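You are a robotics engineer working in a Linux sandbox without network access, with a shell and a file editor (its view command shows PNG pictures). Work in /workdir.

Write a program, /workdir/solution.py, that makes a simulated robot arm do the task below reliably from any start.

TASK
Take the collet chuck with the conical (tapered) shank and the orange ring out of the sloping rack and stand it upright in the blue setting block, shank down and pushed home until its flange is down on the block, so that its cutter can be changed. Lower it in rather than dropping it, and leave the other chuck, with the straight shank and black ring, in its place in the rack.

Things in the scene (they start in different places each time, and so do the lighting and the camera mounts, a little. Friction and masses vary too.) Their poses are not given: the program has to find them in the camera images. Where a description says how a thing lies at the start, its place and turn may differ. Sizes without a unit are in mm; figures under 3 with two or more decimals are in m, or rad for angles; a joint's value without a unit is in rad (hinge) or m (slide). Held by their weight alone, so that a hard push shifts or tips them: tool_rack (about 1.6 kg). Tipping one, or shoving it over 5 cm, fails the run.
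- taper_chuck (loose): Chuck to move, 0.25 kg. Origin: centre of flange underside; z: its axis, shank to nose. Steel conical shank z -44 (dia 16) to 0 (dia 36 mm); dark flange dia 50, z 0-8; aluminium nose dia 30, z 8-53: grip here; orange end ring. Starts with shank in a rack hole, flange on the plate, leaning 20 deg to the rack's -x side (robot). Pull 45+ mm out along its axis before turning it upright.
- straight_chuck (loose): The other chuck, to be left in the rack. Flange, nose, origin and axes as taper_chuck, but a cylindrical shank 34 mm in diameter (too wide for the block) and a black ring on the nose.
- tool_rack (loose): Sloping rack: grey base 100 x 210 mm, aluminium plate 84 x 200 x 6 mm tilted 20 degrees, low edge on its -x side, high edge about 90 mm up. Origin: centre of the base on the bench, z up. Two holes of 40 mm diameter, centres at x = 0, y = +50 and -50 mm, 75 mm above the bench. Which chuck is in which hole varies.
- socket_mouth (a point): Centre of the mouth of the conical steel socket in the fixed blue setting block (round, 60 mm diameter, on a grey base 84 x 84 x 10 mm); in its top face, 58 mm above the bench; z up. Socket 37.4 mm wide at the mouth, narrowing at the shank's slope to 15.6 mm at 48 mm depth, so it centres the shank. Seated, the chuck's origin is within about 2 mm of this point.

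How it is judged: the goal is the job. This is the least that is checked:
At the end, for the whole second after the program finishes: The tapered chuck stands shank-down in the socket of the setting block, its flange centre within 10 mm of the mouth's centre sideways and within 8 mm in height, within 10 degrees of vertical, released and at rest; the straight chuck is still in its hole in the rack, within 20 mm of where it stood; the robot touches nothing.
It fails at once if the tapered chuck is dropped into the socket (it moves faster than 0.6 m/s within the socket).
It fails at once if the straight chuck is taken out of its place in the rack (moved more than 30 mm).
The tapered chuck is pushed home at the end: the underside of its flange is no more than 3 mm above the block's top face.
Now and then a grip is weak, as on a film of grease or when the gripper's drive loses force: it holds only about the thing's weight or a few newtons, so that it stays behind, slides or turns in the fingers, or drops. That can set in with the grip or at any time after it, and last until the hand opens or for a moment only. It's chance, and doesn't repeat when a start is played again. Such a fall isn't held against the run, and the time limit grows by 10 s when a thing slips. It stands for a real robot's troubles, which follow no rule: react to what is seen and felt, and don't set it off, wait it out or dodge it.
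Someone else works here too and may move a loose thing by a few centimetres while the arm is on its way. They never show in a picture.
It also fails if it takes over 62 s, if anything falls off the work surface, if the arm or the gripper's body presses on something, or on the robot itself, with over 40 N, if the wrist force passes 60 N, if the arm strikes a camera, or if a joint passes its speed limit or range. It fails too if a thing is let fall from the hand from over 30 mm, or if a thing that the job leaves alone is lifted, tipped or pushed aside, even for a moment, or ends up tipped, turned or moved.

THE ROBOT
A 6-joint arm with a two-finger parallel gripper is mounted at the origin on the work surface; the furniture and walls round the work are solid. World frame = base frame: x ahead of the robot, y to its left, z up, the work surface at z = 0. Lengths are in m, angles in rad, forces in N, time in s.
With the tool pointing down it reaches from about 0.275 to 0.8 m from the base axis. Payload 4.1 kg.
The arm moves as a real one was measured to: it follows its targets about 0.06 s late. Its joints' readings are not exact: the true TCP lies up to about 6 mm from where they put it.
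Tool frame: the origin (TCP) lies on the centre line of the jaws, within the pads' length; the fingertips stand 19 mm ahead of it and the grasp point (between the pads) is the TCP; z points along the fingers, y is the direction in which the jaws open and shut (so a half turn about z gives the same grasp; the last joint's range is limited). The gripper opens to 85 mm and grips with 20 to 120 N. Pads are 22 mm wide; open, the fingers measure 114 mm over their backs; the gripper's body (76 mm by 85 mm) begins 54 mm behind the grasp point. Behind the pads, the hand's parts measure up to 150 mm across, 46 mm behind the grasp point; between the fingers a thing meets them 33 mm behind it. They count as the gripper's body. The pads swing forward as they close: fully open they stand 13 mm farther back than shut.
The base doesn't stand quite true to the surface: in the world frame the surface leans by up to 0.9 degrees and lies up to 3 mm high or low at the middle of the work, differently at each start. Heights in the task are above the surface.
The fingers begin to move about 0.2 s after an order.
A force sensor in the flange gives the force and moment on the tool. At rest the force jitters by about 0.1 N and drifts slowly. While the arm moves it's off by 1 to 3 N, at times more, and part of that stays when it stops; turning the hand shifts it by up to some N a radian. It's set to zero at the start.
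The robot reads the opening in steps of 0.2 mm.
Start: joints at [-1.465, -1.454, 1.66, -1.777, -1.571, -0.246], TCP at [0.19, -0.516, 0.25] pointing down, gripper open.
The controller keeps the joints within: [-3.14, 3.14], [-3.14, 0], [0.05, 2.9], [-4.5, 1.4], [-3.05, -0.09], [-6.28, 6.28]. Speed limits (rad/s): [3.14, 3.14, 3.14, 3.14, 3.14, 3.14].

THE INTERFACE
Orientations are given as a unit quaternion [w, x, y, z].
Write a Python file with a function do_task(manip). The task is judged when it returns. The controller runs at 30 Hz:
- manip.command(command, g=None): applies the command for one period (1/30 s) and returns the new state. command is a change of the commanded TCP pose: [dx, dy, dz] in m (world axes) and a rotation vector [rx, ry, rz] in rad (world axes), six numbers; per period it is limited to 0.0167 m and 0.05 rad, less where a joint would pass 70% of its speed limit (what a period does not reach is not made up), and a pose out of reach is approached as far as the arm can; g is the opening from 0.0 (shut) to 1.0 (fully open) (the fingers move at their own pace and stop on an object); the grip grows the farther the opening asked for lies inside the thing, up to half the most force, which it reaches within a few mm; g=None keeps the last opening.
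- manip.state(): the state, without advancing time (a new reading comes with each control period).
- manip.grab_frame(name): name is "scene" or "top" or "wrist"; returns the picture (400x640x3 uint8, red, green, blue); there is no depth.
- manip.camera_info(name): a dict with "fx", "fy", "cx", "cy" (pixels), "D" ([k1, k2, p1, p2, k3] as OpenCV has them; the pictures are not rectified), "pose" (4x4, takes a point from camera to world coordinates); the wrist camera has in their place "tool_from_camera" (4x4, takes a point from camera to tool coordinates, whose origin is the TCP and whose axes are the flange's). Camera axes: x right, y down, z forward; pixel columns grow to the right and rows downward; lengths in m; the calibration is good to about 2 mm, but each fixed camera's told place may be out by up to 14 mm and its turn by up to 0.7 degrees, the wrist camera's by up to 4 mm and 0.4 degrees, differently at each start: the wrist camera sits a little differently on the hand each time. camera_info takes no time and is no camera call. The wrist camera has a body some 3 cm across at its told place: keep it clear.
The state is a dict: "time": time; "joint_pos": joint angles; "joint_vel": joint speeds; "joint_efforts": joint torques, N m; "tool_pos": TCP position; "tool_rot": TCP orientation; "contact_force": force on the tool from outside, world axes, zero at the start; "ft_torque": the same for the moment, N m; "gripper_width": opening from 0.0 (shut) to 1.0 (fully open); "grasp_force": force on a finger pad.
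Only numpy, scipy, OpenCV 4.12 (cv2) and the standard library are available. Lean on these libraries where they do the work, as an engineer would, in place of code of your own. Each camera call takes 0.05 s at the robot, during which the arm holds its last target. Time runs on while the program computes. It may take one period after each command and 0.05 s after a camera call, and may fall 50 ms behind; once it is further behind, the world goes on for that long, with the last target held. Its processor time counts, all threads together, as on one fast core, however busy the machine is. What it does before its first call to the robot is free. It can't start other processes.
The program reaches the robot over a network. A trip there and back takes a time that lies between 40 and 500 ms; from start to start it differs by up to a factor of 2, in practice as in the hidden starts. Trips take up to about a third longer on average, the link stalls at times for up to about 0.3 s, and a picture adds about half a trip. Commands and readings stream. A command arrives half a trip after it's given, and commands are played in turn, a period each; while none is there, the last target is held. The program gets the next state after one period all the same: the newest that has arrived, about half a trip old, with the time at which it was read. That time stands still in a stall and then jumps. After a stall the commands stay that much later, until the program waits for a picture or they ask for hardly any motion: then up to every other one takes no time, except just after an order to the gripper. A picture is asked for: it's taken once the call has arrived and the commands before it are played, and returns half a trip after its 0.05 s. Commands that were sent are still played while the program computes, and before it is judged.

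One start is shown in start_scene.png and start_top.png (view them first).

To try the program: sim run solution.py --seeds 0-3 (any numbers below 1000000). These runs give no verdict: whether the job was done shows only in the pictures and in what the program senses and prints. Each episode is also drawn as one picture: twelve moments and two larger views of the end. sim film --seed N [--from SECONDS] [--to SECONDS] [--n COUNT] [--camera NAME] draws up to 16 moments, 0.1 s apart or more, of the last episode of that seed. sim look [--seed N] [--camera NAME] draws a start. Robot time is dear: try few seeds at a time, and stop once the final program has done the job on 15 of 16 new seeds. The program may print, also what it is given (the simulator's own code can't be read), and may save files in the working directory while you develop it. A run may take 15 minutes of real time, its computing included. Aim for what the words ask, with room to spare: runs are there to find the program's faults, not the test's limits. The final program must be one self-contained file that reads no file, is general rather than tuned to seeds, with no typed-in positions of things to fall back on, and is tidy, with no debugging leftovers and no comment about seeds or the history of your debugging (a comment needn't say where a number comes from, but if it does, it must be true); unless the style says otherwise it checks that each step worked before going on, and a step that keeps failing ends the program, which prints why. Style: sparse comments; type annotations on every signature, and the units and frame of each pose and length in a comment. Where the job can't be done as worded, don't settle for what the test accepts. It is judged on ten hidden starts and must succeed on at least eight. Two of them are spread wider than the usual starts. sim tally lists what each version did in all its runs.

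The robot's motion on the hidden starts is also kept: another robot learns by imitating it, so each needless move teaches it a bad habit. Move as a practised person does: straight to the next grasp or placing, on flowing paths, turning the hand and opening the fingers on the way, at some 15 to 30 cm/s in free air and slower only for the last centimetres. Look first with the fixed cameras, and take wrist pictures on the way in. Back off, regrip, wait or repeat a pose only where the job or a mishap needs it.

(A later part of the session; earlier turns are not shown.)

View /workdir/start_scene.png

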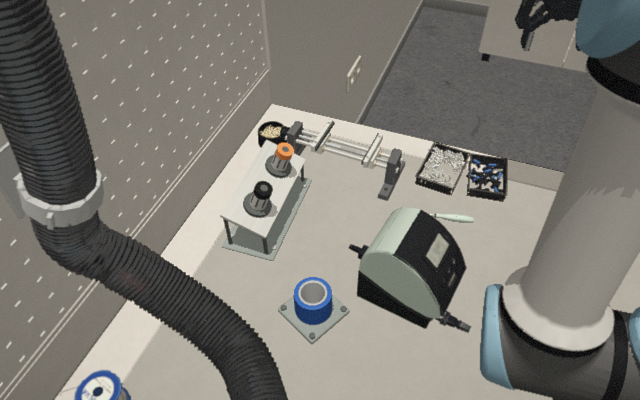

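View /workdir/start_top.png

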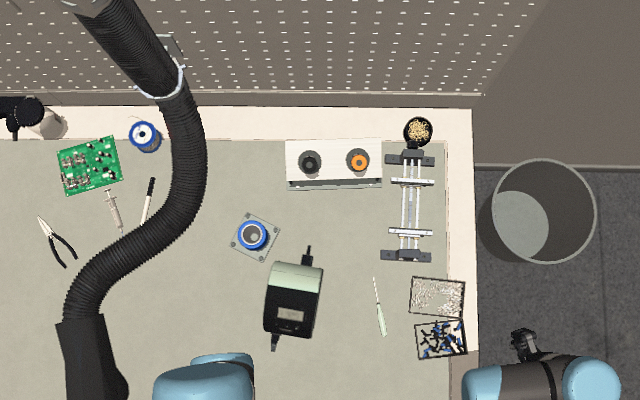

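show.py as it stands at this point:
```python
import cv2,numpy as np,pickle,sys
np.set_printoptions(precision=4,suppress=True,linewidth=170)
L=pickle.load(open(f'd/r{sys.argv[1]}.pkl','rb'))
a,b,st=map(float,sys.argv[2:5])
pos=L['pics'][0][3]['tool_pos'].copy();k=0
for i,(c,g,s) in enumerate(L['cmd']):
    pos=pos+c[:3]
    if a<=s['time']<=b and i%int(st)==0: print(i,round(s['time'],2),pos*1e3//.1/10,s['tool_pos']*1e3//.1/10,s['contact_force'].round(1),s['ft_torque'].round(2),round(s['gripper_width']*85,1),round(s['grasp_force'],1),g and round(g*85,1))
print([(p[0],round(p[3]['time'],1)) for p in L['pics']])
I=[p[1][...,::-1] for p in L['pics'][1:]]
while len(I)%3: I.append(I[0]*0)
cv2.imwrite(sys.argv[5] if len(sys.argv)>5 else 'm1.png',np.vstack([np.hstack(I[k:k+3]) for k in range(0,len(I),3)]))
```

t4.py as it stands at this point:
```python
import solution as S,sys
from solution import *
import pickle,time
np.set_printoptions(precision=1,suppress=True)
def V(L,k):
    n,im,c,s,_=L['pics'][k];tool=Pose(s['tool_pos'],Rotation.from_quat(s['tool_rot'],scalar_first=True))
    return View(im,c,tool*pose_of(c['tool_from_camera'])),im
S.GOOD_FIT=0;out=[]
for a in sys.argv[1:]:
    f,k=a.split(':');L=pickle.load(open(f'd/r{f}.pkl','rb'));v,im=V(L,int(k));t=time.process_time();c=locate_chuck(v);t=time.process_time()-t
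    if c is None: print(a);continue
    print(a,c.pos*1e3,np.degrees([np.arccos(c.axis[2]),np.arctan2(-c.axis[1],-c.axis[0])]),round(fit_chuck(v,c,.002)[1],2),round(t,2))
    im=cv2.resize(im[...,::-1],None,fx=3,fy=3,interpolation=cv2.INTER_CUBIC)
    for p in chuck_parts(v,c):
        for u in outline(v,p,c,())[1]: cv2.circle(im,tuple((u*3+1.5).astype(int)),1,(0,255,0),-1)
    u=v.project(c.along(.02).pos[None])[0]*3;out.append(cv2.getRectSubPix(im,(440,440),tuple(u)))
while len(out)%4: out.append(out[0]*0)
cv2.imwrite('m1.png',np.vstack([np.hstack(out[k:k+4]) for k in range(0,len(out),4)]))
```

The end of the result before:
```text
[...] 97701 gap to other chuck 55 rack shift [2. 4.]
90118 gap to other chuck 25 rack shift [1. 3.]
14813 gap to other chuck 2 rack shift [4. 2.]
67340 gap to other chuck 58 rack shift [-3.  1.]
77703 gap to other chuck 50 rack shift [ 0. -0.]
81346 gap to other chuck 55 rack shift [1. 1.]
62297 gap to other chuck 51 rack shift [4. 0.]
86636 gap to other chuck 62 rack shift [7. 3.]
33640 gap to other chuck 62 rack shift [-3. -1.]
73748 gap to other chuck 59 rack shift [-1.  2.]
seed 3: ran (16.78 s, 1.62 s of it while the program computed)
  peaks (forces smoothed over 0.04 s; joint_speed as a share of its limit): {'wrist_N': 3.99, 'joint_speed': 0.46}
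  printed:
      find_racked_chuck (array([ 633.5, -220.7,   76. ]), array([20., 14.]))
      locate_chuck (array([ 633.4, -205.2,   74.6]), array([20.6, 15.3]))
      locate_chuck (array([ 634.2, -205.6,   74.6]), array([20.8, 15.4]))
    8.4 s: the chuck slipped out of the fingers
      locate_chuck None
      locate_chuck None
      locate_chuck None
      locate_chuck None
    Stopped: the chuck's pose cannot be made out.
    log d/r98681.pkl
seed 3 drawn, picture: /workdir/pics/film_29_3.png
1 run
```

```bash
cd /workdir; cp d/r98681.pkl d/rdrop3b.pkl; python3 show.py drop3b 100 100 1 m2.png; python3 t4.py drop3b:3 drop3b:4 drop3b:5 drop3b:6
```

View /workdir/m2.png

```text
[('top', 0.3), ('wrist', 3.4), ('wrist', 4.8), ('wrist', 10.2), ('wrist', 12.1), ('wrist', 13.6), ('wrist', 14.9)]
drop3b:3 [ 348.6 -138.9   -4.3] [100.2 168.4] 0.56 0.39
drop3b:4 [ 360.9 -137.5    3.1] [ 80.1 170. ] 0.4 0.38
drop3b:5 [ 359.4 -137.9   -4.4] [ 78.2 170.9] 0.36 0.5
drop3b:6 [ 361.4 -137.5    7.5] [ 85.2 169.8] 0.37 0.38
```

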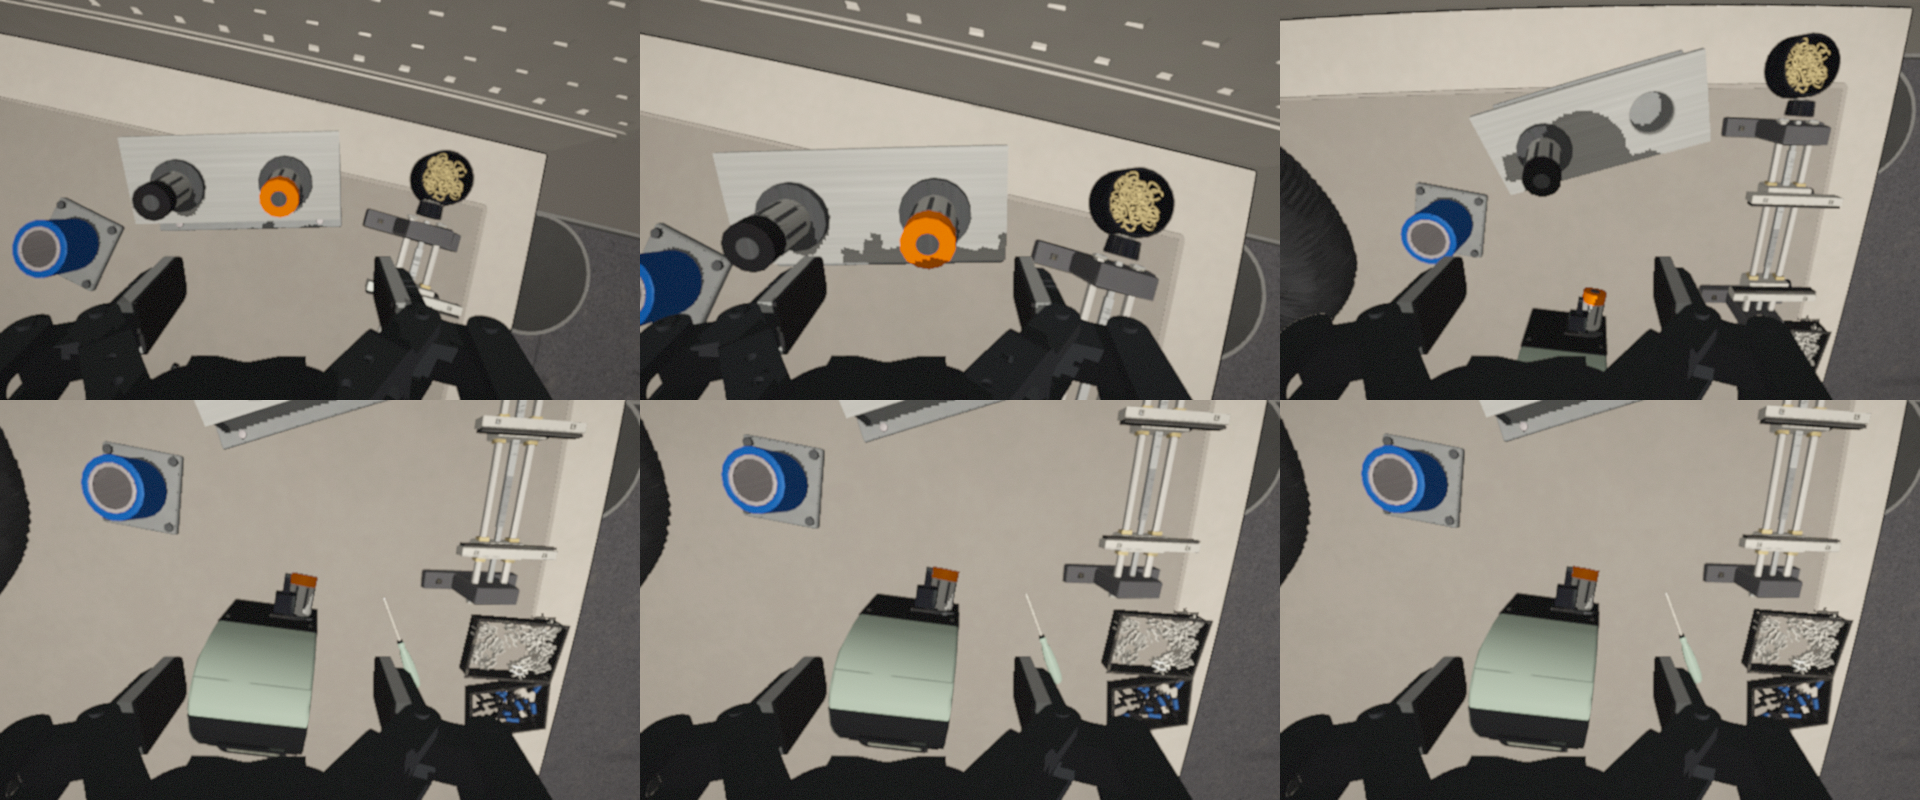

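```bash
cd /workdir; cat > lay.py <<'E'
_c = Job.carry
_L = []
def _carry(s, held):
    if _L: return _c(s, held)
    _L.append(1); a = s.arm; now = a.target
    rot = slanted(np.array([TURN]), np.array([0.5]))[0]
    p = Pose(np.array([*SPOT, 0.008]) - 0.077 * rot.apply(UP), rot)
    a.move((now.along(-0.08), .15), (p.at_least(.23), .2), (p, .12)); a.wait(.7, .06); a.move((p.raised(.1), .15))
    s.last_seen = p.pos; raise Mishap('test: tipped over')
Job.carry = _carry
E
(cat solution.py wrap.py lay.py; echo "TURN=1.5; SPOT=(0.49,-0.09)") > dev.py; sim run dev.py --seeds 3;  (cat solution.py wrap.py lay.py; echo "TURN=-1.3; SPOT=(0.50,-0.11)") > dev.py; sim run dev.py --seeds 15
```

```text
seed 3: ran (47.51 s, 0.78 s of it while the program computed)
  peaks (forces smoothed over 0.04 s; joint_speed as a share of its limit): {'wrist_N': 19.15, 'joint_speed': 0.5}
  printed:
      find_racked_chuck (array([ 633.5, -220.7,   76. ]), array([20., 14.]))
      locate_chuck (array([ 633.4, -205.3,   74.6]), array([20.6, 15.2]))
      locate_chuck (array([ 634.1, -205.6,   74.8]), array([20.8, 15.4]))
    11.8 s: test: tipped over
      locate_chuck (array([ 485.1, -145.3,   20.6]), array([102.7,  88.2]))
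      locate_mouth [510.1  25.8  55.7]
      locate_chuck (array([ 485.7, -146.1,   23.5]), array([105.6,  88.2]))
      locate_chuck (array([ 486.3, -147.2,   24.5]), array([104.8,  88.2]))
    26.1 s: the grip did not suit the socket, so the chuck is laid down for another
      locate_chuck (array([ 477.3, -123. ,   18.9]), array([103.1,  89.4]))
      locate_chuck (array([ 478.8, -123.9,   22.8]), array([105.6,  89.5]))
      locate_chuck (array([ 479.3, -125.6,   23.8]), array([104.7,  89.4]))
      locate_held_chuck (array([27.7,  0. , 30.1]), array([-47.3,  -0.5]))
      locate_mouth [514.8  24.7  57.6]
      lower True dz 0.8 [-2.3  0.2  9.4] grip 27 t 41.5 44.0 head -80.0
      locate_chuck (array([515.5,  24.3,  58.7]), array([ 1.4, 16.6]))
    46.0 s: the chuck stands home in the block
    log d/r98681.pkl
seed 3 drawn, picture: /workdir/pics/film_30_3.png
1 run
seed 15: ran (52.98 s, 2.9 s of it while the program computed)
  peaks (forces smoothed over 0.04 s; joint_speed as a share of its limit): {'wrist_N': 21.38, 'joint_speed': 0.51}
  printed:
      find_racked_chuck (array([ 657.1, -107.1,   76. ]), array([20., -2.]))
      locate_chuck (array([ 656.3, -107.6,   74.4]), array([19.7,  1.4]))
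      locate_chuck (array([ 656.9, -107.9,   74.5]), array([19.7,  1.6]))
    13.0 s: test: tipped over
      locate_chuck (array([484.4, -60.7,  22.1]), array([101.2, -73.6]))
      locate_mouth [ 412.7 -237.4   55.6]
      locate_chuck (array([488. , -61. ,  22.2]), array([101.8, -74.9]))
      locate_chuck (array([488. , -61.3,  23.5]), array([101.2, -74.4]))
    29.4 s: the grip did not suit the socket, so the chuck is laid down for another
      locate_chuck (array([499.8, -25.3,  24.5]), array([103.6,  89.6]))
      locate_chuck (array([501.7, -25.9,  23.1]), array([104.4,  89.6]))
      locate_chuck (array([502.5, -27.4,  25. ]), array([104.2,  89.5]))
      locate_held_chuck (array([27.3, -0. , 28.9]), array([-46. ,  -0.2]))
      locate_mouth [ 411.3 -236.6   57. ]
      lower True dz -0.7 [-0.6  0.   7.8] grip 28 t 45.7 49.2 head 60.0
      locate_chuck (array([ 410.5, -236.4,   56.5]), array([  1.2, 125.9]))
    51.4 s: the chuck stands home in the block
    log d/r18413.pkl
seed 15 drawn, picture: /workdir/pics/film_31_15.png
1 run
```

View /workdir/pics/film_31_15.png

```bash
cd /workdir; cat solution.py; awk 'length>120' solution.py; python3 -m pyflakes solution.py
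```

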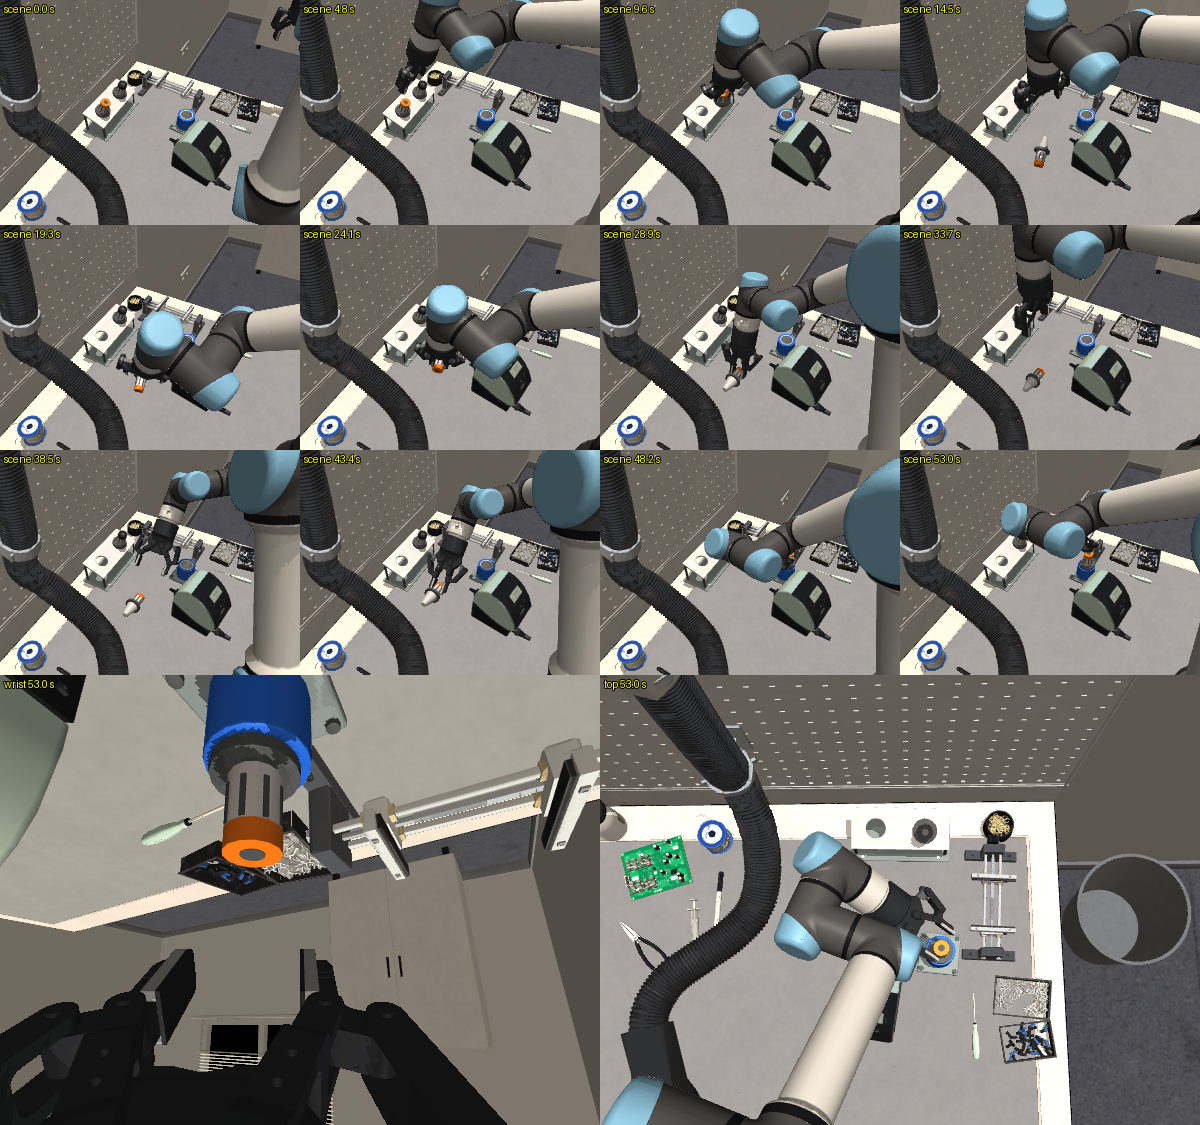

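```text
"""Move the tapered collet chuck from the sloping rack into the setting block.

Lengths are in m, angles in rad, forces in N, times in s and picture
coordinates in px. Poses and points are in the world frame unless marked otherwise.
"""
from __future__ import annotations

from dataclasses import dataclass
from itertools import product
from typing import Any, Callable, NoReturn, Sequence

import cv2
import numpy as np
from scipy.ndimage import map_coordinates
from scipy.optimize import least_squares
from scipy.spatial.transform import Rotation

Array = np.ndarray

PERIOD = 1 / 30  # s
UP = np.array([0.0, 0.0, 1.0])
HAND_DOWN = Rotation.from_euler("x", np.pi)

# Heights along the chuck's axis above its flange's underside (m).
NOSE_TOP = 0.0535
RING_MIDDLE = 0.049
GRIP_HEIGHT = 0.033
SHANK_TIP = -0.044

# Heights above the bench (m).
RACK_RING_HEIGHT = 0.122
MOUTH_HEIGHT = 0.058
HOVER_HEIGHT = 0.190  # of the carried chuck's flange
SURVEY_HEIGHT = 0.240  # of the TCP

RACK_LEAN = np.radians(20)
FALLEN_LEAN = np.radians(102.5)  # resting on its flange and its nose
MAX_SLANT = np.radians(62)  # between the fingers and the chuck's axis, for seating it
STANDING = np.cos(np.radians(38))  # least upward part of the axis of a chuck that counts as standing

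# Gaps between the pads (m).
OPEN = 0.085
CLEAR = 0.048
SQUEEZE = 0.021
EMPTY = 0.025

# The TCP's distances short of the grasp at the two wrist pictures (m).
FAR_LOOK = 0.130
NEAR_LOOK = 0.055

TRAVEL_SPEED = 0.27  # m/s
CARRY_SPEED = 0.22  # m/s
TURN_SPEED = 1.15  # rad/s
FIRM_GRIP = 45.0  # N
EASED_GRIP = 12.0  # N
GRIP_STIFFNESS = 55e3  # N of grip per m of gap
GOOD_FIT = 0.6  # share of an outline that must match the picture
EDGE_BIAS = 0.2  # px by which an edge is found inside the true outline
BLOCKED = 100.0  # cost of a pose that collides
LAST_START = 50.0  # s; no new attempt is begun after this


class Mishap(Exception):
    """A step went wrong in a way that a fresh look at the chuck may put right."""


class GiveUp(Exception):
    """The job cannot go on."""


# ---------------------------------------------------------------- geometry


@dataclass
class Pose:
    pos: Array  # m
    rot: Rotation

    @property
    def axis(self) -> Array:
        return self.rot.apply(UP)

    def apply(self, points: Array) -> Array:
        return self.rot.apply(points) + self.pos

    def along(self, distance: float) -> Pose:
        """This pose shifted along its own z axis (m)."""
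        return Pose(self.pos + distance * self.axis, self.rot)

    def raised(self, height: float) -> Pose:
        """This pose shifted along world z (m)."""
        return Pose(self.pos + height * UP, self.rot)

    def at_least(self, height: float) -> Pose:
        """This pose, raised to world z = height (m) if it is lower."""
        return self.raised(max(height - self.pos[2], 0))

    def towards(self, other: Pose, share: float) -> Pose:
        return Pose(self.pos + share * (other.pos - self.pos), (other.rot * self.rot.inv()) ** share * self.rot)

    def inv(self) -> Pose:
        return Pose(-self.rot.inv().apply(self.pos), self.rot.inv())

    def __mul__(self, other: Pose) -> Pose:
        return Pose(self.apply(other.pos), self.rot * other.rot)


def pose_of(matrix: Array) -> Pose:
    return Pose(np.array(matrix)[:3, 3], Rotation.from_matrix(np.array(matrix)[:3, :3]))


def unit(vectors: Array) -> Array:
    return vectors / np.linalg.norm(vectors, axis=-1, keepdims=True)


def swing(start: Array, end: Array) -> Rotation:
    """Shortest rotation from one direction to another."""
    return Rotation.align_vectors(end, start)[0]


def heading(rot: Rotation) -> Array:
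    """Turn (rad) about world z of one or more hand orientations, their tilt left aside."""
    x, y = rot.as_quat().T[:2]
    return np.angle((x + 1j * y) ** 2)


def hand_down(pos: Array, turn: float) -> Pose:
    """TCP at pos (m), pointing down, turned (rad) about world z."""
    return Pose(pos, Rotation.from_euler("z", turn) * HAND_DOWN)


def lathe(*circles: tuple[float, float], count: int = 64) -> Array:
    """Points on circles (radius, z in m) about an object's z axis."""
    angle = np.linspace(0, 2 * np.pi, count, endpoint=False)
    return np.vstack([np.c_[r * np.cos(angle), r * np.sin(angle), np.full(count, z)] for r, z in circles])


def corners(xs: Sequence[float], ys: Sequence[float], zs: Sequence[float]) -> Array:
    return np.array(list(product(xs, ys, zs)))


def chuck_at(ring: Array, lean: float, yaw: float) -> Pose:
    """Chuck with the middle of its ring at ring (m), leaning (rad) away from the direction yaw (rad)."""
    return Pose(ring, Rotation.from_euler("yz", [-lean, yaw])).along(-RING_MIDDLE)


def lean_direction(chuck: Pose) -> float:
    """Direction (rad about world z) that the chuck leans away from."""
    return float(np.arctan2(-chuck.axis[1], -chuck.axis[0]))


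# ---------------------------------------------------------------- vision


class View:
    """A picture and the pose of the camera that took it."""

    def __init__(self, image: Array, info: dict[str, Any], camera: Pose) -> None:
        self.camera = camera
        self.size = np.array(image.shape[1::-1])
        self.matrix = np.array([[info["fx"], 0, info["cx"]], [0, info["fy"], info["cy"]], [0, 0, 1]])
        self.distortion = np.asarray(info["D"], float)
        self.hsv = cv2.cvtColor(image, cv2.COLOR_RGB2HSV)
        red, green, blue = cv2.split(cv2.GaussianBlur(image.astype(np.float32), (0, 0), 0.6))
        value = np.maximum(np.maximum(red, green), blue)
        self.layers = {"warm": red - blue, "cool": blue - red, "green": green - red, "dark": -value, "either": value}

    def project(self, points: Array) -> Array:
        local = self.camera.rot.apply(points - self.camera.pos, inverse=True)
        return cv2.projectPoints(local, np.zeros(3), np.zeros(3), self.matrix, self.distortion)[0][:, 0]

    def at_depth(self, pixel: Array, depth: float) -> Array:
        """Point (m) on a pixel's ray, depth (m) in front of the camera."""
        flat = cv2.undistortPoints(np.array([[pixel]], float), self.matrix, self.distortion)[0, 0]
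        return self.camera.apply(np.append(flat, 1) * depth)

    def at_height(self, pixel: Array, height: float) -> Array:
        """Point (m) where a pixel's ray meets the level z = height (m)."""
        ray = self.at_depth(pixel, 1) - self.camera.pos
        return self.camera.pos + ray * (height - self.camera.pos[2]) / ray[2]

    def scale(self, point: Array) -> float:
        """Pixels per metre at a point (m)."""
        return self.matrix[0, 0] / float((point - self.camera.pos) @ self.camera.axis)

    def plan(self, layer: Array, centre: Array, cell: float, half: int) -> Array:
        """A layer mapped onto the level through centre (m): 2 half + 1 cells (m) a side, columns along x."""
        origin = centre - [half * cell, half * cell, 0] - self.camera.pos
        cell_to_ray = self.camera.rot.inv().as_matrix() @ np.column_stack([[cell, 0, 0], [0, cell, 0], origin])
        maps = cv2.initUndistortRectifyMap(self.matrix, self.distortion, np.linalg.inv(cell_to_ray), np.eye(3),
                                           (2 * half + 1, 2 * half + 1), cv2.CV_32FC1)
        return cv2.remap(layer.astype(np.float32), *maps, cv2.INTER_LINEAR)

    def edges(self, layer: str, pixels: Array, normals: Array, reach: float) -> tuple[Array, Array]:
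        """Offset (px) and strength of the layer's steepest fall along each normal; strength 0 if there is none."""
        steps = np.arange(-reach - 1, reach + 1.1, 0.5)
        grid = (pixels[:, None] + normals[:, None] * steps[:, None]).astype(np.float32)
        profile = cv2.remap(self.layers[layer], grid, None, cv2.INTER_CUBIC, borderMode=cv2.BORDER_REPLICATE)
        fall = profile[:, :-2] - profile[:, 2:]
        if layer == "either":
            fall = np.abs(fall)
        peak = fall[:, 1:-1].argmax(axis=1) + 1
        before, top, after = (fall[np.arange(len(peak)), peak + k] for k in (-1, 0, 1))
        found = (top > 3) & (top >= before) & (top >= after)
        offset = steps[peak + 1] + 0.25 * (before - after) / np.minimum(before - 2 * top + after, -1e-6)
        return offset * found, top * found


@dataclass
class Part:
    """A convex part: its points (m, object frame), the layer it stands out in, and the parts that may hide it."""

    points: Array
    layer: str
    covers: tuple[Array, ...] = ()


# Radii are those the outlines show in pictures, a little under the nominal ones (m, object frame).
NOSE_BODY = lathe((0.0165, 0.008), (0.0165, NOSE_TOP), count=12)
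NECK_BODY = lathe((0.0160, 0.008), (0.0160, 0.039), count=12)
FLANGE_BODY = lathe((0.027, 0.0), (0.027, 0.008), count=16)
SHANK_BODY = lathe((0.009, SHANK_TIP), (0.019, 0.0), count=12)
RING = Part(lathe((0.01495, 0.0405), (0.01495, NOSE_TOP)), "warm", (NECK_BODY, FLANGE_BODY))
BORE = Part(lathe((0.00643, NOSE_TOP)), "cool", (NOSE_BODY,))
FLANGE = Part(lathe((0.02445, 0.0), (0.02445, 0.008)), "dark", (NOSE_BODY, SHANK_BODY))
SHANK = Part(lathe((0.0079, SHANK_TIP), (0.0178, 0.0)), "either", (FLANGE_BODY,))
SOCKET_RIM = Part(lathe((0.02277, 0.0)), "warm")
BLOCK_FACE = Part(lathe((0.0294, 0.0)), "cool")
BLOCK_BODY = Part(lathe((0.0294, 0.0), (0.0294, -0.048)), "cool")

# Silhouette edges of the fully open pads, and the fingers when shut on the nose (m, tool frame).
PAD_EDGES = np.array([
    [[0.005, -0.0428, 0.0043], [-0.006, -0.0428, 0.0043]],
    [[-0.011, -0.0428, -0.004], [-0.011, -0.0428, -0.026]],
    [[-0.006, 0.0428, 0.0043], [0.005, 0.0428, 0.0043]],
    [[-0.011, 0.0428, -0.016], [-0.011, 0.0428, -0.004]],
])
SHUT_FINGERS = (corners([-0.012, 0.012], [0.0145, 0.03], [-0.05, 0.019]),
                corners([-0.012, 0.012], [-0.017, -0.03], [-0.05, 0.019]))


def outline(view: View, part: Part, pose: Pose, covers: Sequence[Array]) -> tuple[Array, Array, Array]:
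    """A part's visible outline: points (m, object frame), pixels and outward normals."""
    pixels = view.project(pose.apply(part.points))
    hull = cv2.convexHull(pixels.astype(np.float32), returnPoints=False)[:, 0]
    hull = np.append(hull, hull[0])
    sides = np.diff(pixels[hull], axis=0)
    arc = np.r_[0, np.cumsum(np.linalg.norm(sides, axis=1))]
    side, share = np.divmod(np.interp((np.arange(40) + 0.5) / 40 * arc[-1], arc, np.arange(len(arc))), 1)
    side, share = side.astype(int), share[:, None]
    points = (1 - share) * part.points[hull[side]] + share * part.points[hull[side + 1]]
    pixels = pixels[hull[side]] + share * sides[side]
    normals = unit(sides[side])[:, ::-1] * [1, -1]
    level = part.points[:, 2].mean()
    eye = (view.camera.pos - pose.pos) @ pose.axis
    in_front = [pose.apply(cover) for cover in part.covers if (cover[:, 2].mean() - level) * (eye - level) > 0]
    seen = np.all((pixels > 3) & (pixels < view.size - 4), axis=1)
    for cover in [*in_front, *covers]:
        polygon = cv2.convexHull(view.project(cover).astype(np.float32))
        seen &= [cv2.pointPolygonTest(polygon, pixel, False) < 0 for pixel in pixels.tolist()]
    return points[seen], pixels[seen], normals[seen]


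def match(view: View, parts: Sequence[Part], pose: Pose, reach: float, covers: Sequence[Array]) -> list[Array]:
    """Outline points (m, object frame), the edge pixels found within reach (px), normals and edge strengths."""
    rows = [(np.empty((0, 3)), np.empty((0, 2)), np.empty((0, 2)), np.empty(0))]
    for part in parts:
        points, pixels, normals = outline(view, part, pose, covers)
        if len(points):
            offset, strength = view.edges(part.layer, pixels, normals, reach)
            rows.append((points, pixels + normals * (offset + EDGE_BIAS)[:, None], normals, strength))
    return [np.concatenate(column) for column in zip(*rows)]


def fit(view: View, parts: Sequence[Part], guess: Pose, reach: float, tilt: float,
        covers: Sequence[Array] = ()) -> tuple[Pose, float]:
    """Fit a round object's outlines to the picture; also gives the share of them that match.

    reach: how far (m) to search for edges. tilt: how far (rad) the guess's axis may be out.
    covers: convex point sets (m) that stand in front of the object.
    """
    def placed(x: Array) -> Pose:
        return Pose(guess.pos + 0.015 * x[:3], guess.rot * Rotation.from_rotvec([*(tilt * x[3:]), 0]))

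    def misfit(x: Array) -> Array:
        return np.r_[((view.project(placed(x).apply(points)) - targets) * normals).sum(axis=1)[found], x]

    x = np.zeros(5)
    for pixel_reach in np.geomspace(max(reach * view.scale(guess.pos), 2), 2, 4).round():
        points, targets, normals, strength = match(view, parts, placed(x), pixel_reach, covers)
        found = strength > 0
        if found.sum() < 20:
            return guess, 0.0
        x = least_squares(misfit, x, loss="soft_l1", f_scale=0.3, max_nfev=10).x
    return placed(x), float(np.sum(np.abs(misfit(x)[:-5]) < 0.8) / len(found))


def chuck_parts(view: View, chuck: Pose) -> tuple[Part, ...]:
    """The parts that show: the bore when seen from the nose's end, the shank from the side."""
    side_on = unit(view.camera.pos - chuck.pos) @ chuck.axis < 0.6
    return RING, FLANGE, SHANK if side_on else BORE


def fit_chuck(view: View, guess: Pose, reach: float, covers: Sequence[Array] = ()) -> tuple[Pose, float]:
    """Fit the chuck from a guess that is good to about reach (m)."""
    chuck, share = fit(view, chuck_parts(view, guess), guess, reach, 0.15, covers)
    return (chuck, share) if np.linalg.norm(chuck.pos - guess.pos) < 0.04 else (guess, 0.0)


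def best_fit(view: View, guesses: Sequence[Pose], covers: Sequence[Array] = ()) -> tuple[Pose, float]:
    """Fit the chuck from the most promising of many guesses."""
    def promise(guess: Pose) -> float:
        strength = match(view, chuck_parts(view, guess), guess, round(0.003 * view.scale(guess.pos)) + 1, covers)[3]
        return float(np.minimum(strength, 20).sum() / (len(strength) + 20))

    fits = [fit_chuck(view, guess, 0.006, covers) for guess in sorted(guesses, key=promise)[-8:]]
    return fit_chuck(view, max(fits, key=lambda result: result[1])[0], 0.003, covers)


def mount_error(view: View, tool: Pose) -> Array | None:
    """How far (m, tool frame) the wrist camera sits from where the view puts it, seen on the open pads."""
    points = np.vstack([np.linspace(start, end, 10) for start, end in PAD_EDGES])
    ends = view.project(tool.apply(PAD_EDGES.reshape(-1, 3)))
    normals = np.repeat(unit(ends[1::2] - ends[::2])[:, ::-1] * [1, -1], 10, axis=0)

    def misfit(shift: Array) -> Array:
        return ((view.project(tool.apply(points - shift)) - targets) * normals).sum(axis=1) * (strength > 0)

    shift = np.zeros(3)
    for reach in (12, 5, 2):
        pixels = view.project(tool.apply(points - shift))
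        offset, strength = view.edges("dark", pixels, normals, reach)
        targets = pixels + normals * offset[:, None]
        shift = least_squares(misfit, shift, loss="soft_l1", f_scale=0.3, x_scale=1e-3).x
< truncated lines 335-640 >
...eturn self.state["grasp_force"]

    def step(self, target: Pose, gap: float | None = None) -> None:
        self.last_change = np.r_[target.pos - self.target.pos, (target.rot * self.target.rot.inv()).as_rotvec()]
        self.state = self.manip.command(self.last_change, None if gap is None else gap / OPEN)
        self.target = target

    def move(self, *legs: tuple[Pose, float], blend: float = 0.5, gap: Callable[[], float | None] = lambda: None,
             stop: Callable[[], bool] = lambda: False) -> bool:
        """Flow through (pose, speed in m/s) legs, rounded over blend (s); False if stop cut it short."""
        previous = self.target
        knots, times = [np.r_[previous.pos, previous.rot.as_quat()]], [0.0]
        for pose, speed in legs:
            quat = pose.rot.as_quat()
            knots.append(np.r_[pose.pos, quat * np.copysign(1, quat @ knots[-1][3:])])
            turn = (pose.rot * previous.rot.inv()).magnitude()
            times.append(times[-1] + max(np.linalg.norm(pose.pos - previous.pos) / speed, turn / TURN_SPEED, 1e-3))
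            previous = pose
        window = np.hanning(round(blend / PERIOD) + 2)[1:-1]
        clock = np.arange(2 - len(window), times[-1] / PERIOD + len(window)) * PERIOD
        path = np.column_stack([np.convolve(np.interp(clock, times, column), window / window.sum(), "valid")
                                for column in np.transpose(knots)])
        for row in path:
            self.step(Pose(row[:3], Rotation.from_quat(row[3:])), gap())
            if stop():
                return False
        return True

    def brake(self) -> None:
        """Come to rest smoothly after a move was cut short."""
        for change in np.outer(np.linspace(0.8, 0, 5), self.last_change):
            self.step(Pose(self.target.pos + change[:3], Rotation.from_rotvec(change[3:]) * self.target.rot))

    def wait(self, seconds: float, gap: float | None = None, until: Callable[[], bool] = lambda: False) -> bool:
        for _ in range(round(seconds / PERIOD)):
            self.step(self.target, gap)
            if until():
                return True
        return False

    def look(self, name: str) -> View:
        if name == "wrist":
            self.wait(2 * PERIOD)
        image = self.manip.grab_frame(name)
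        info = self.manip.camera_info(name)
        self.state = self.manip.state()
        if name != "wrist":
            return View(image, info, pose_of(info["pose"]))
        lag = self.target.inv() * self.tool
        if np.linalg.norm(lag.pos) > 0.005 or lag.rot.magnitude() > 0.02:
            self.target = self.tool
        mount = pose_of(info["tool_from_camera"])
        view = View(image, info, self.tool * Pose(mount.pos + self.mount_shift, mount.rot))
        shift = mount_error(view, self.tool) if self.gap > OPEN - 0.0005 else None
        if shift is not None:
            self.mount_shift += shift
            view.camera.pos += self.tool.rot.apply(shift)
        return view


# ---------------------------------------------------------------- the job


class Job:
    """Picks the chuck up and seats it, looking for it afresh after each mishap."""

    def __init__(self, arm: Arm) -> None:
        self.arm = arm
        self.start = arm.target
        for _ in range(3):
            top = arm.look("top")
            racked, mouth = find_racked_chuck(top), find_block(top)
            if racked is not None and mouth is not None:
                break
        else:
            raise GiveUp("the top camera does not show both the chuck and the block")
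        self.chuck, self.neighbour = racked
        self.last_seen = self.chuck.pos  # m
        rack = corners([-0.085, 0.07], self.neighbour / 2 + np.array([-0.12, 0.12]), [0])
        self.clutter = Clutter(top, mouth, self.chuck.apply(rack))
        self.mouth_measured = False
        self.laid_down = False

    @property
    def home(self) -> Pose:
        """The chuck's pose when it is seated."""
        return Pose(self.clutter.mouth, Rotation.identity())

    def report(self, message: object) -> None:
        print(f"{self.arm.state['time']:.1f} s: {message}")

    def run(self) -> None:
        for _ in range(6):
            try:
                held = self.pick()
                self.carry(held)
                self.seat(held)
                self.release()
                found = locate_chuck(self.arm.look("wrist"), self.home)
            except Mishap as mishap:
                self.report(mishap)
                found = None
            self.chuck = found or self.search()
            error = self.chuck.pos - self.home.pos
            if np.linalg.norm(error) < 0.007 and error[2] < 0.003 and self.chuck.axis[2] > np.cos(0.07):
                self.report("the chuck stands home in the block")
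                return
            if self.arm.state["time"] > LAST_START:
                raise GiveUp("the chuck is not home and there is no time for another attempt")
        raise GiveUp("the chuck is not home after six attempts")

    def approach(self) -> Pose:
        """Come in on the chuck until two wrist pictures agree on it; gives the TCP pose for the grasp."""
        arm, clutter = self.arm, self.clutter
        natural = arm.target if clutter.things else hand_down(self.chuck.pos, lean_direction(self.chuck))
        grasp = clutter.plan_grasp(self.chuck, natural, self.laid_down)
        look = grasp.along(-FAR_LOOK)
        arm.move((look.at_least(0.21), TRAVEL_SPEED), (look, 0.2), blend=0.7, gap=lambda: OPEN)
        for near in (False, True, True, True, True):
            before, chuck = self.chuck, locate_chuck(arm.look("wrist"), self.chuck)
            if chuck is None:
                raise Mishap("the chuck is not where it was expected")
            if chuck.axis[2] < -0.5:
                raise GiveUp("the chuck stands on its nose, which cannot be gripped")
            self.chuck, self.last_seen = chuck, chuck.pos
            agreed = near and np.linalg.norm(chuck.pos - before.pos) < 0.009 and chuck.axis @ before.axis > np.cos(0.15)
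            if agreed:
                correction = Pose(chuck.pos, swing(before.axis, chuck.axis)) * Pose(-before.pos, Rotation.identity())
                return correction * grasp
            grasp = clutter.plan_grasp(chuck, grasp, self.laid_down)
            arm.move((grasp.along(-NEAR_LOOK), 0.17))
        raise Mishap("the chuck does not keep still")

    def pick(self) -> Pose:
        """Grip the nose; gives the chuck's pose in the tool frame."""
        arm = self.arm
        grasp = self.approach()
        if not self.clutter.things:
            self.clutter.update(self.home.pos, rack_shapes(self.chuck, self.neighbour))
        free = arm.force

        def bumped() -> bool:
            return bool(np.linalg.norm(arm.force - free) > 15)

        speed = 0.08 if self.chuck.axis[2] > STANDING else 0.04
        if not arm.move((grasp.along(-0.035), 0.1), (grasp, speed), blend=0.4, gap=lambda: CLEAR, stop=bumped):
            self.back_off("the fingers met something on the way in")
        for _ in range(3):
            for gap in np.linspace(CLEAR - 0.008, SQUEEZE, 9):
                arm.step(grasp, gap)
            arm.wait(1.2, until=lambda: arm.grip > FIRM_GRIP or arm.gap < EMPTY)
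            if not EMPTY < arm.gap < 0.032:
                break
            if arm.grip > FIRM_GRIP:
                return grasp.inv() * self.chuck
            self.report(f"the grip is weak ({arm.grip:.0f} N), gripping again")
            self.let_go()
        self.back_off("the fingers found no firm grip on the nose")

    def let_go(self) -> None:
        if not self.arm.wait(2.0, CLEAR, until=lambda: self.arm.gap > 0.033 and self.arm.grip < 1):
            raise GiveUp("the fingers do not come free")

    def back_off(self, reason: str) -> NoReturn:
        self.arm.move((self.arm.target.along(-0.09), 0.15), gap=lambda: CLEAR + 0.01)
        raise Mishap(reason)

    def check_held(self) -> None:
        if self.arm.gap < EMPTY:
            self.last_seen = self.arm.tool.pos
            self.arm.brake()
            raise Mishap("the chuck slipped out of the fingers")

    def move_held(self, *legs: tuple[Pose, float]) -> None:
        self.arm.move(*legs, stop=lambda: self.arm.gap < EMPTY)
        self.check_held()

    def hover(self, held: Pose, set_back: float = 0.012) -> Pose:
        """TCP pose for aiming the chuck, gripped as held (tool frame), at the socket; set_back in m."""
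        seat = self.clutter.plan_seat(held, self.arm.target)[0]
        return Pose(seat.pos + hover_offset(seat.rot, set_back), seat.rot)

    def carry(self, held: Pose) -> None:
        """Draw the chuck, gripped as held (tool frame), out and bring it upright above the block."""
        now = self.arm.target
        if self.chuck.axis[2] > STANDING:
            out, hover = Pose(now.pos + 0.07 * self.chuck.axis, now.rot), self.hover(held)
            # The path tops out early, so that the shank passes over the other chuck.
            share = min(0.05 / np.linalg.norm(hover.pos - out.pos), 0.5)
            crest = out.towards(hover, share).at_least(hover.pos[2] + 0.01)
            self.move_held((out, 0.15), (crest, CARRY_SPEED), (hover, CARRY_SPEED))
            return
        high = hand_down(now.at_least(SURVEY_HEIGHT).pos, heading(now.rot))
        lift = [(now.raised(0.07), 0.12), (high, CARRY_SPEED)]
        if -held.axis[2] > np.cos(MAX_SLANT) and self.clutter.plan_seat(held, now)[1]:
            self.move_held(*lift, (self.hover(held), CARRY_SPEED))
            return
        down = self.clutter.plan_set_down(held, now)
        self.move_held(*lift, (down.at_least(0.21), CARRY_SPEED), (down.raised(0.03), 0.18), (down, 0.03))
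        self.let_go()
        self.last_seen, self.laid_down = down.pos, True
        raise Mishap("the grip did not suit the socket, so the chuck is laid down for another")

    def measure_mouth(self, view: View, covers: Sequence[Array]) -> None:
        mouth = locate_mouth(view, self.home.pos, covers)
        if mouth is not None:
            self.clutter.update(mouth, self.clutter.things)
            self.mouth_measured = True

    def aim(self, held: Pose) -> Pose:
        """See the chuck and the socket in one picture; gives the chuck's pose in the tool frame."""
        arm = self.arm
        for set_back in (0.04, 0.06, 0.012):
            view = arm.look("wrist")
            self.check_held()
            seen = locate_held_chuck(view, arm.tool, held)
            if seen is not None:
                turned, held = seen.axis @ held.axis < np.cos(0.25), seen
                self.measure_mouth(view, [(arm.tool * held).apply(body) for body in (FLANGE_BODY, SHANK_BODY)])
                if self.mouth_measured and not turned:
                    return held
            self.move_held((self.hover(held, set_back), CARRY_SPEED))
        raise GiveUp("the wrist camera does not show the held chuck and the socket")

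    def seat(self, held: Pose) -> None:
        """Lower the chuck, gripped as held (tool frame), into the socket and push it home."""
        arm = self.arm
        for _ in range(3):
            held = self.aim(held)
            seat = self.clutter.plan_seat(held, arm.target)[0]
            if self.lower(seat):
                return
            self.check_held()
            self.report("the chuck did not go home, aiming again")
            if arm.target.pos[2] > seat.pos[2] + 0.03:
                arm.brake()
            else:
                arm.move((arm.target.at_least(arm.tool.pos[2] + 0.001), 0.1), blend=0.15)
                arm.wait(0.25, SQUEEZE)
            self.move_held((arm.target.at_least(seat.pos[2] + 0.08), 0.12))
        raise GiveUp("the chuck does not go home in the socket")

    def lower(self, seat: Pose) -> bool:
        """Go down to the TCP pose seat until the block pushes back; False if something else is felt first."""
        arm = self.arm
        free, grip = arm.force, arm.grip
        eased = arm.gap + (grip - EASED_GRIP) / GRIP_STIFFNESS

        def height() -> float:
            return float(arm.target.pos[2] - seat.pos[2])

        def troubled() -> bool:
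            slipping = height() > 0.05 and abs(arm.grip - grip) > 5
            return slipping or arm.gap < EMPTY or bool(np.linalg.norm(arm.force - free) > 20)

        # With the shank in the socket the grip is eased, so that the chuck can centre itself
        # and gives way in the fingers rather than being forced.
        if not arm.move((seat.raised(0.07), 0.16), (seat.raised(0.022), 0.12), (seat.raised(0.0015), 0.04), blend=0.4,
                        gap=lambda: eased if height() < 0.028 and grip > FIRM_GRIP else None, stop=troubled):
            return False
        read_at = arm.state["time"]
        while height() > -0.025 and arm.gap > EMPTY:
            push = arm.force - free
            sideways = np.linalg.norm(push[:2])
            if sideways > 20:
                return False
            if push[2] > 7 + 0.5 * sideways:
                return bool(arm.tool.pos[2] - seat.pos[2] < 0.006)
            fresh, read_at = arm.state["time"] > read_at, arm.state["time"]
            arm.step(arm.target.raised(-0.0035 * PERIOD * fresh))
        return False

    def release(self) -> None:
        self.let_go()
        self.arm.move((self.arm.target.raised(0.08), 0.16))
        self.last_seen = self.home.pos

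    def search(self) -> Pose:
        """Find the chuck, first where it was last seen, then wherever the fixed cameras show it."""
        arm = self.arm
        for _ in range(4):
            survey = self.clutter.plan_survey(self.last_seen, arm.target)
            arm.move((arm.target.at_least(0.19), 0.2), (survey, TRAVEL_SPEED),
                     gap=lambda: OPEN if arm.target.pos[2] > 0.15 else None)
            view = arm.look("wrist")
            chuck = locate_chuck(view, self.chuck, self.home)
            if chuck is not None:
                if not self.mouth_measured:
                    self.measure_mouth(view, [chuck.apply(NOSE_BODY), chuck.apply(FLANGE.points)])
                return chuck
            self.last_seen = self.spot_ring(view)
        raise GiveUp("the chuck's pose cannot be made out")

    def spot_ring(self, view: View) -> Array:
        """Rough place (m) of the ring in this view or the fixed cameras', with the arm out of the way if need be."""
        for name in ("top", "scene"):
            if find_ring(view) is None:
                view = self.arm.look(name)
        if find_ring(view) is None:
            self.arm.move((self.start, TRAVEL_SPEED))
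            view = self.arm.look("top")
        ring = find_ring(view)
        if ring is None:
            raise GiveUp("no camera shows the chuck")
        return view.at_height(ring[0], 0.03)


def do_task(manip: Any) -> None:
    try:
        Job(Arm(manip)).run()
    except GiveUp as reason:
        print(f"Stopped: {reason}.")
```

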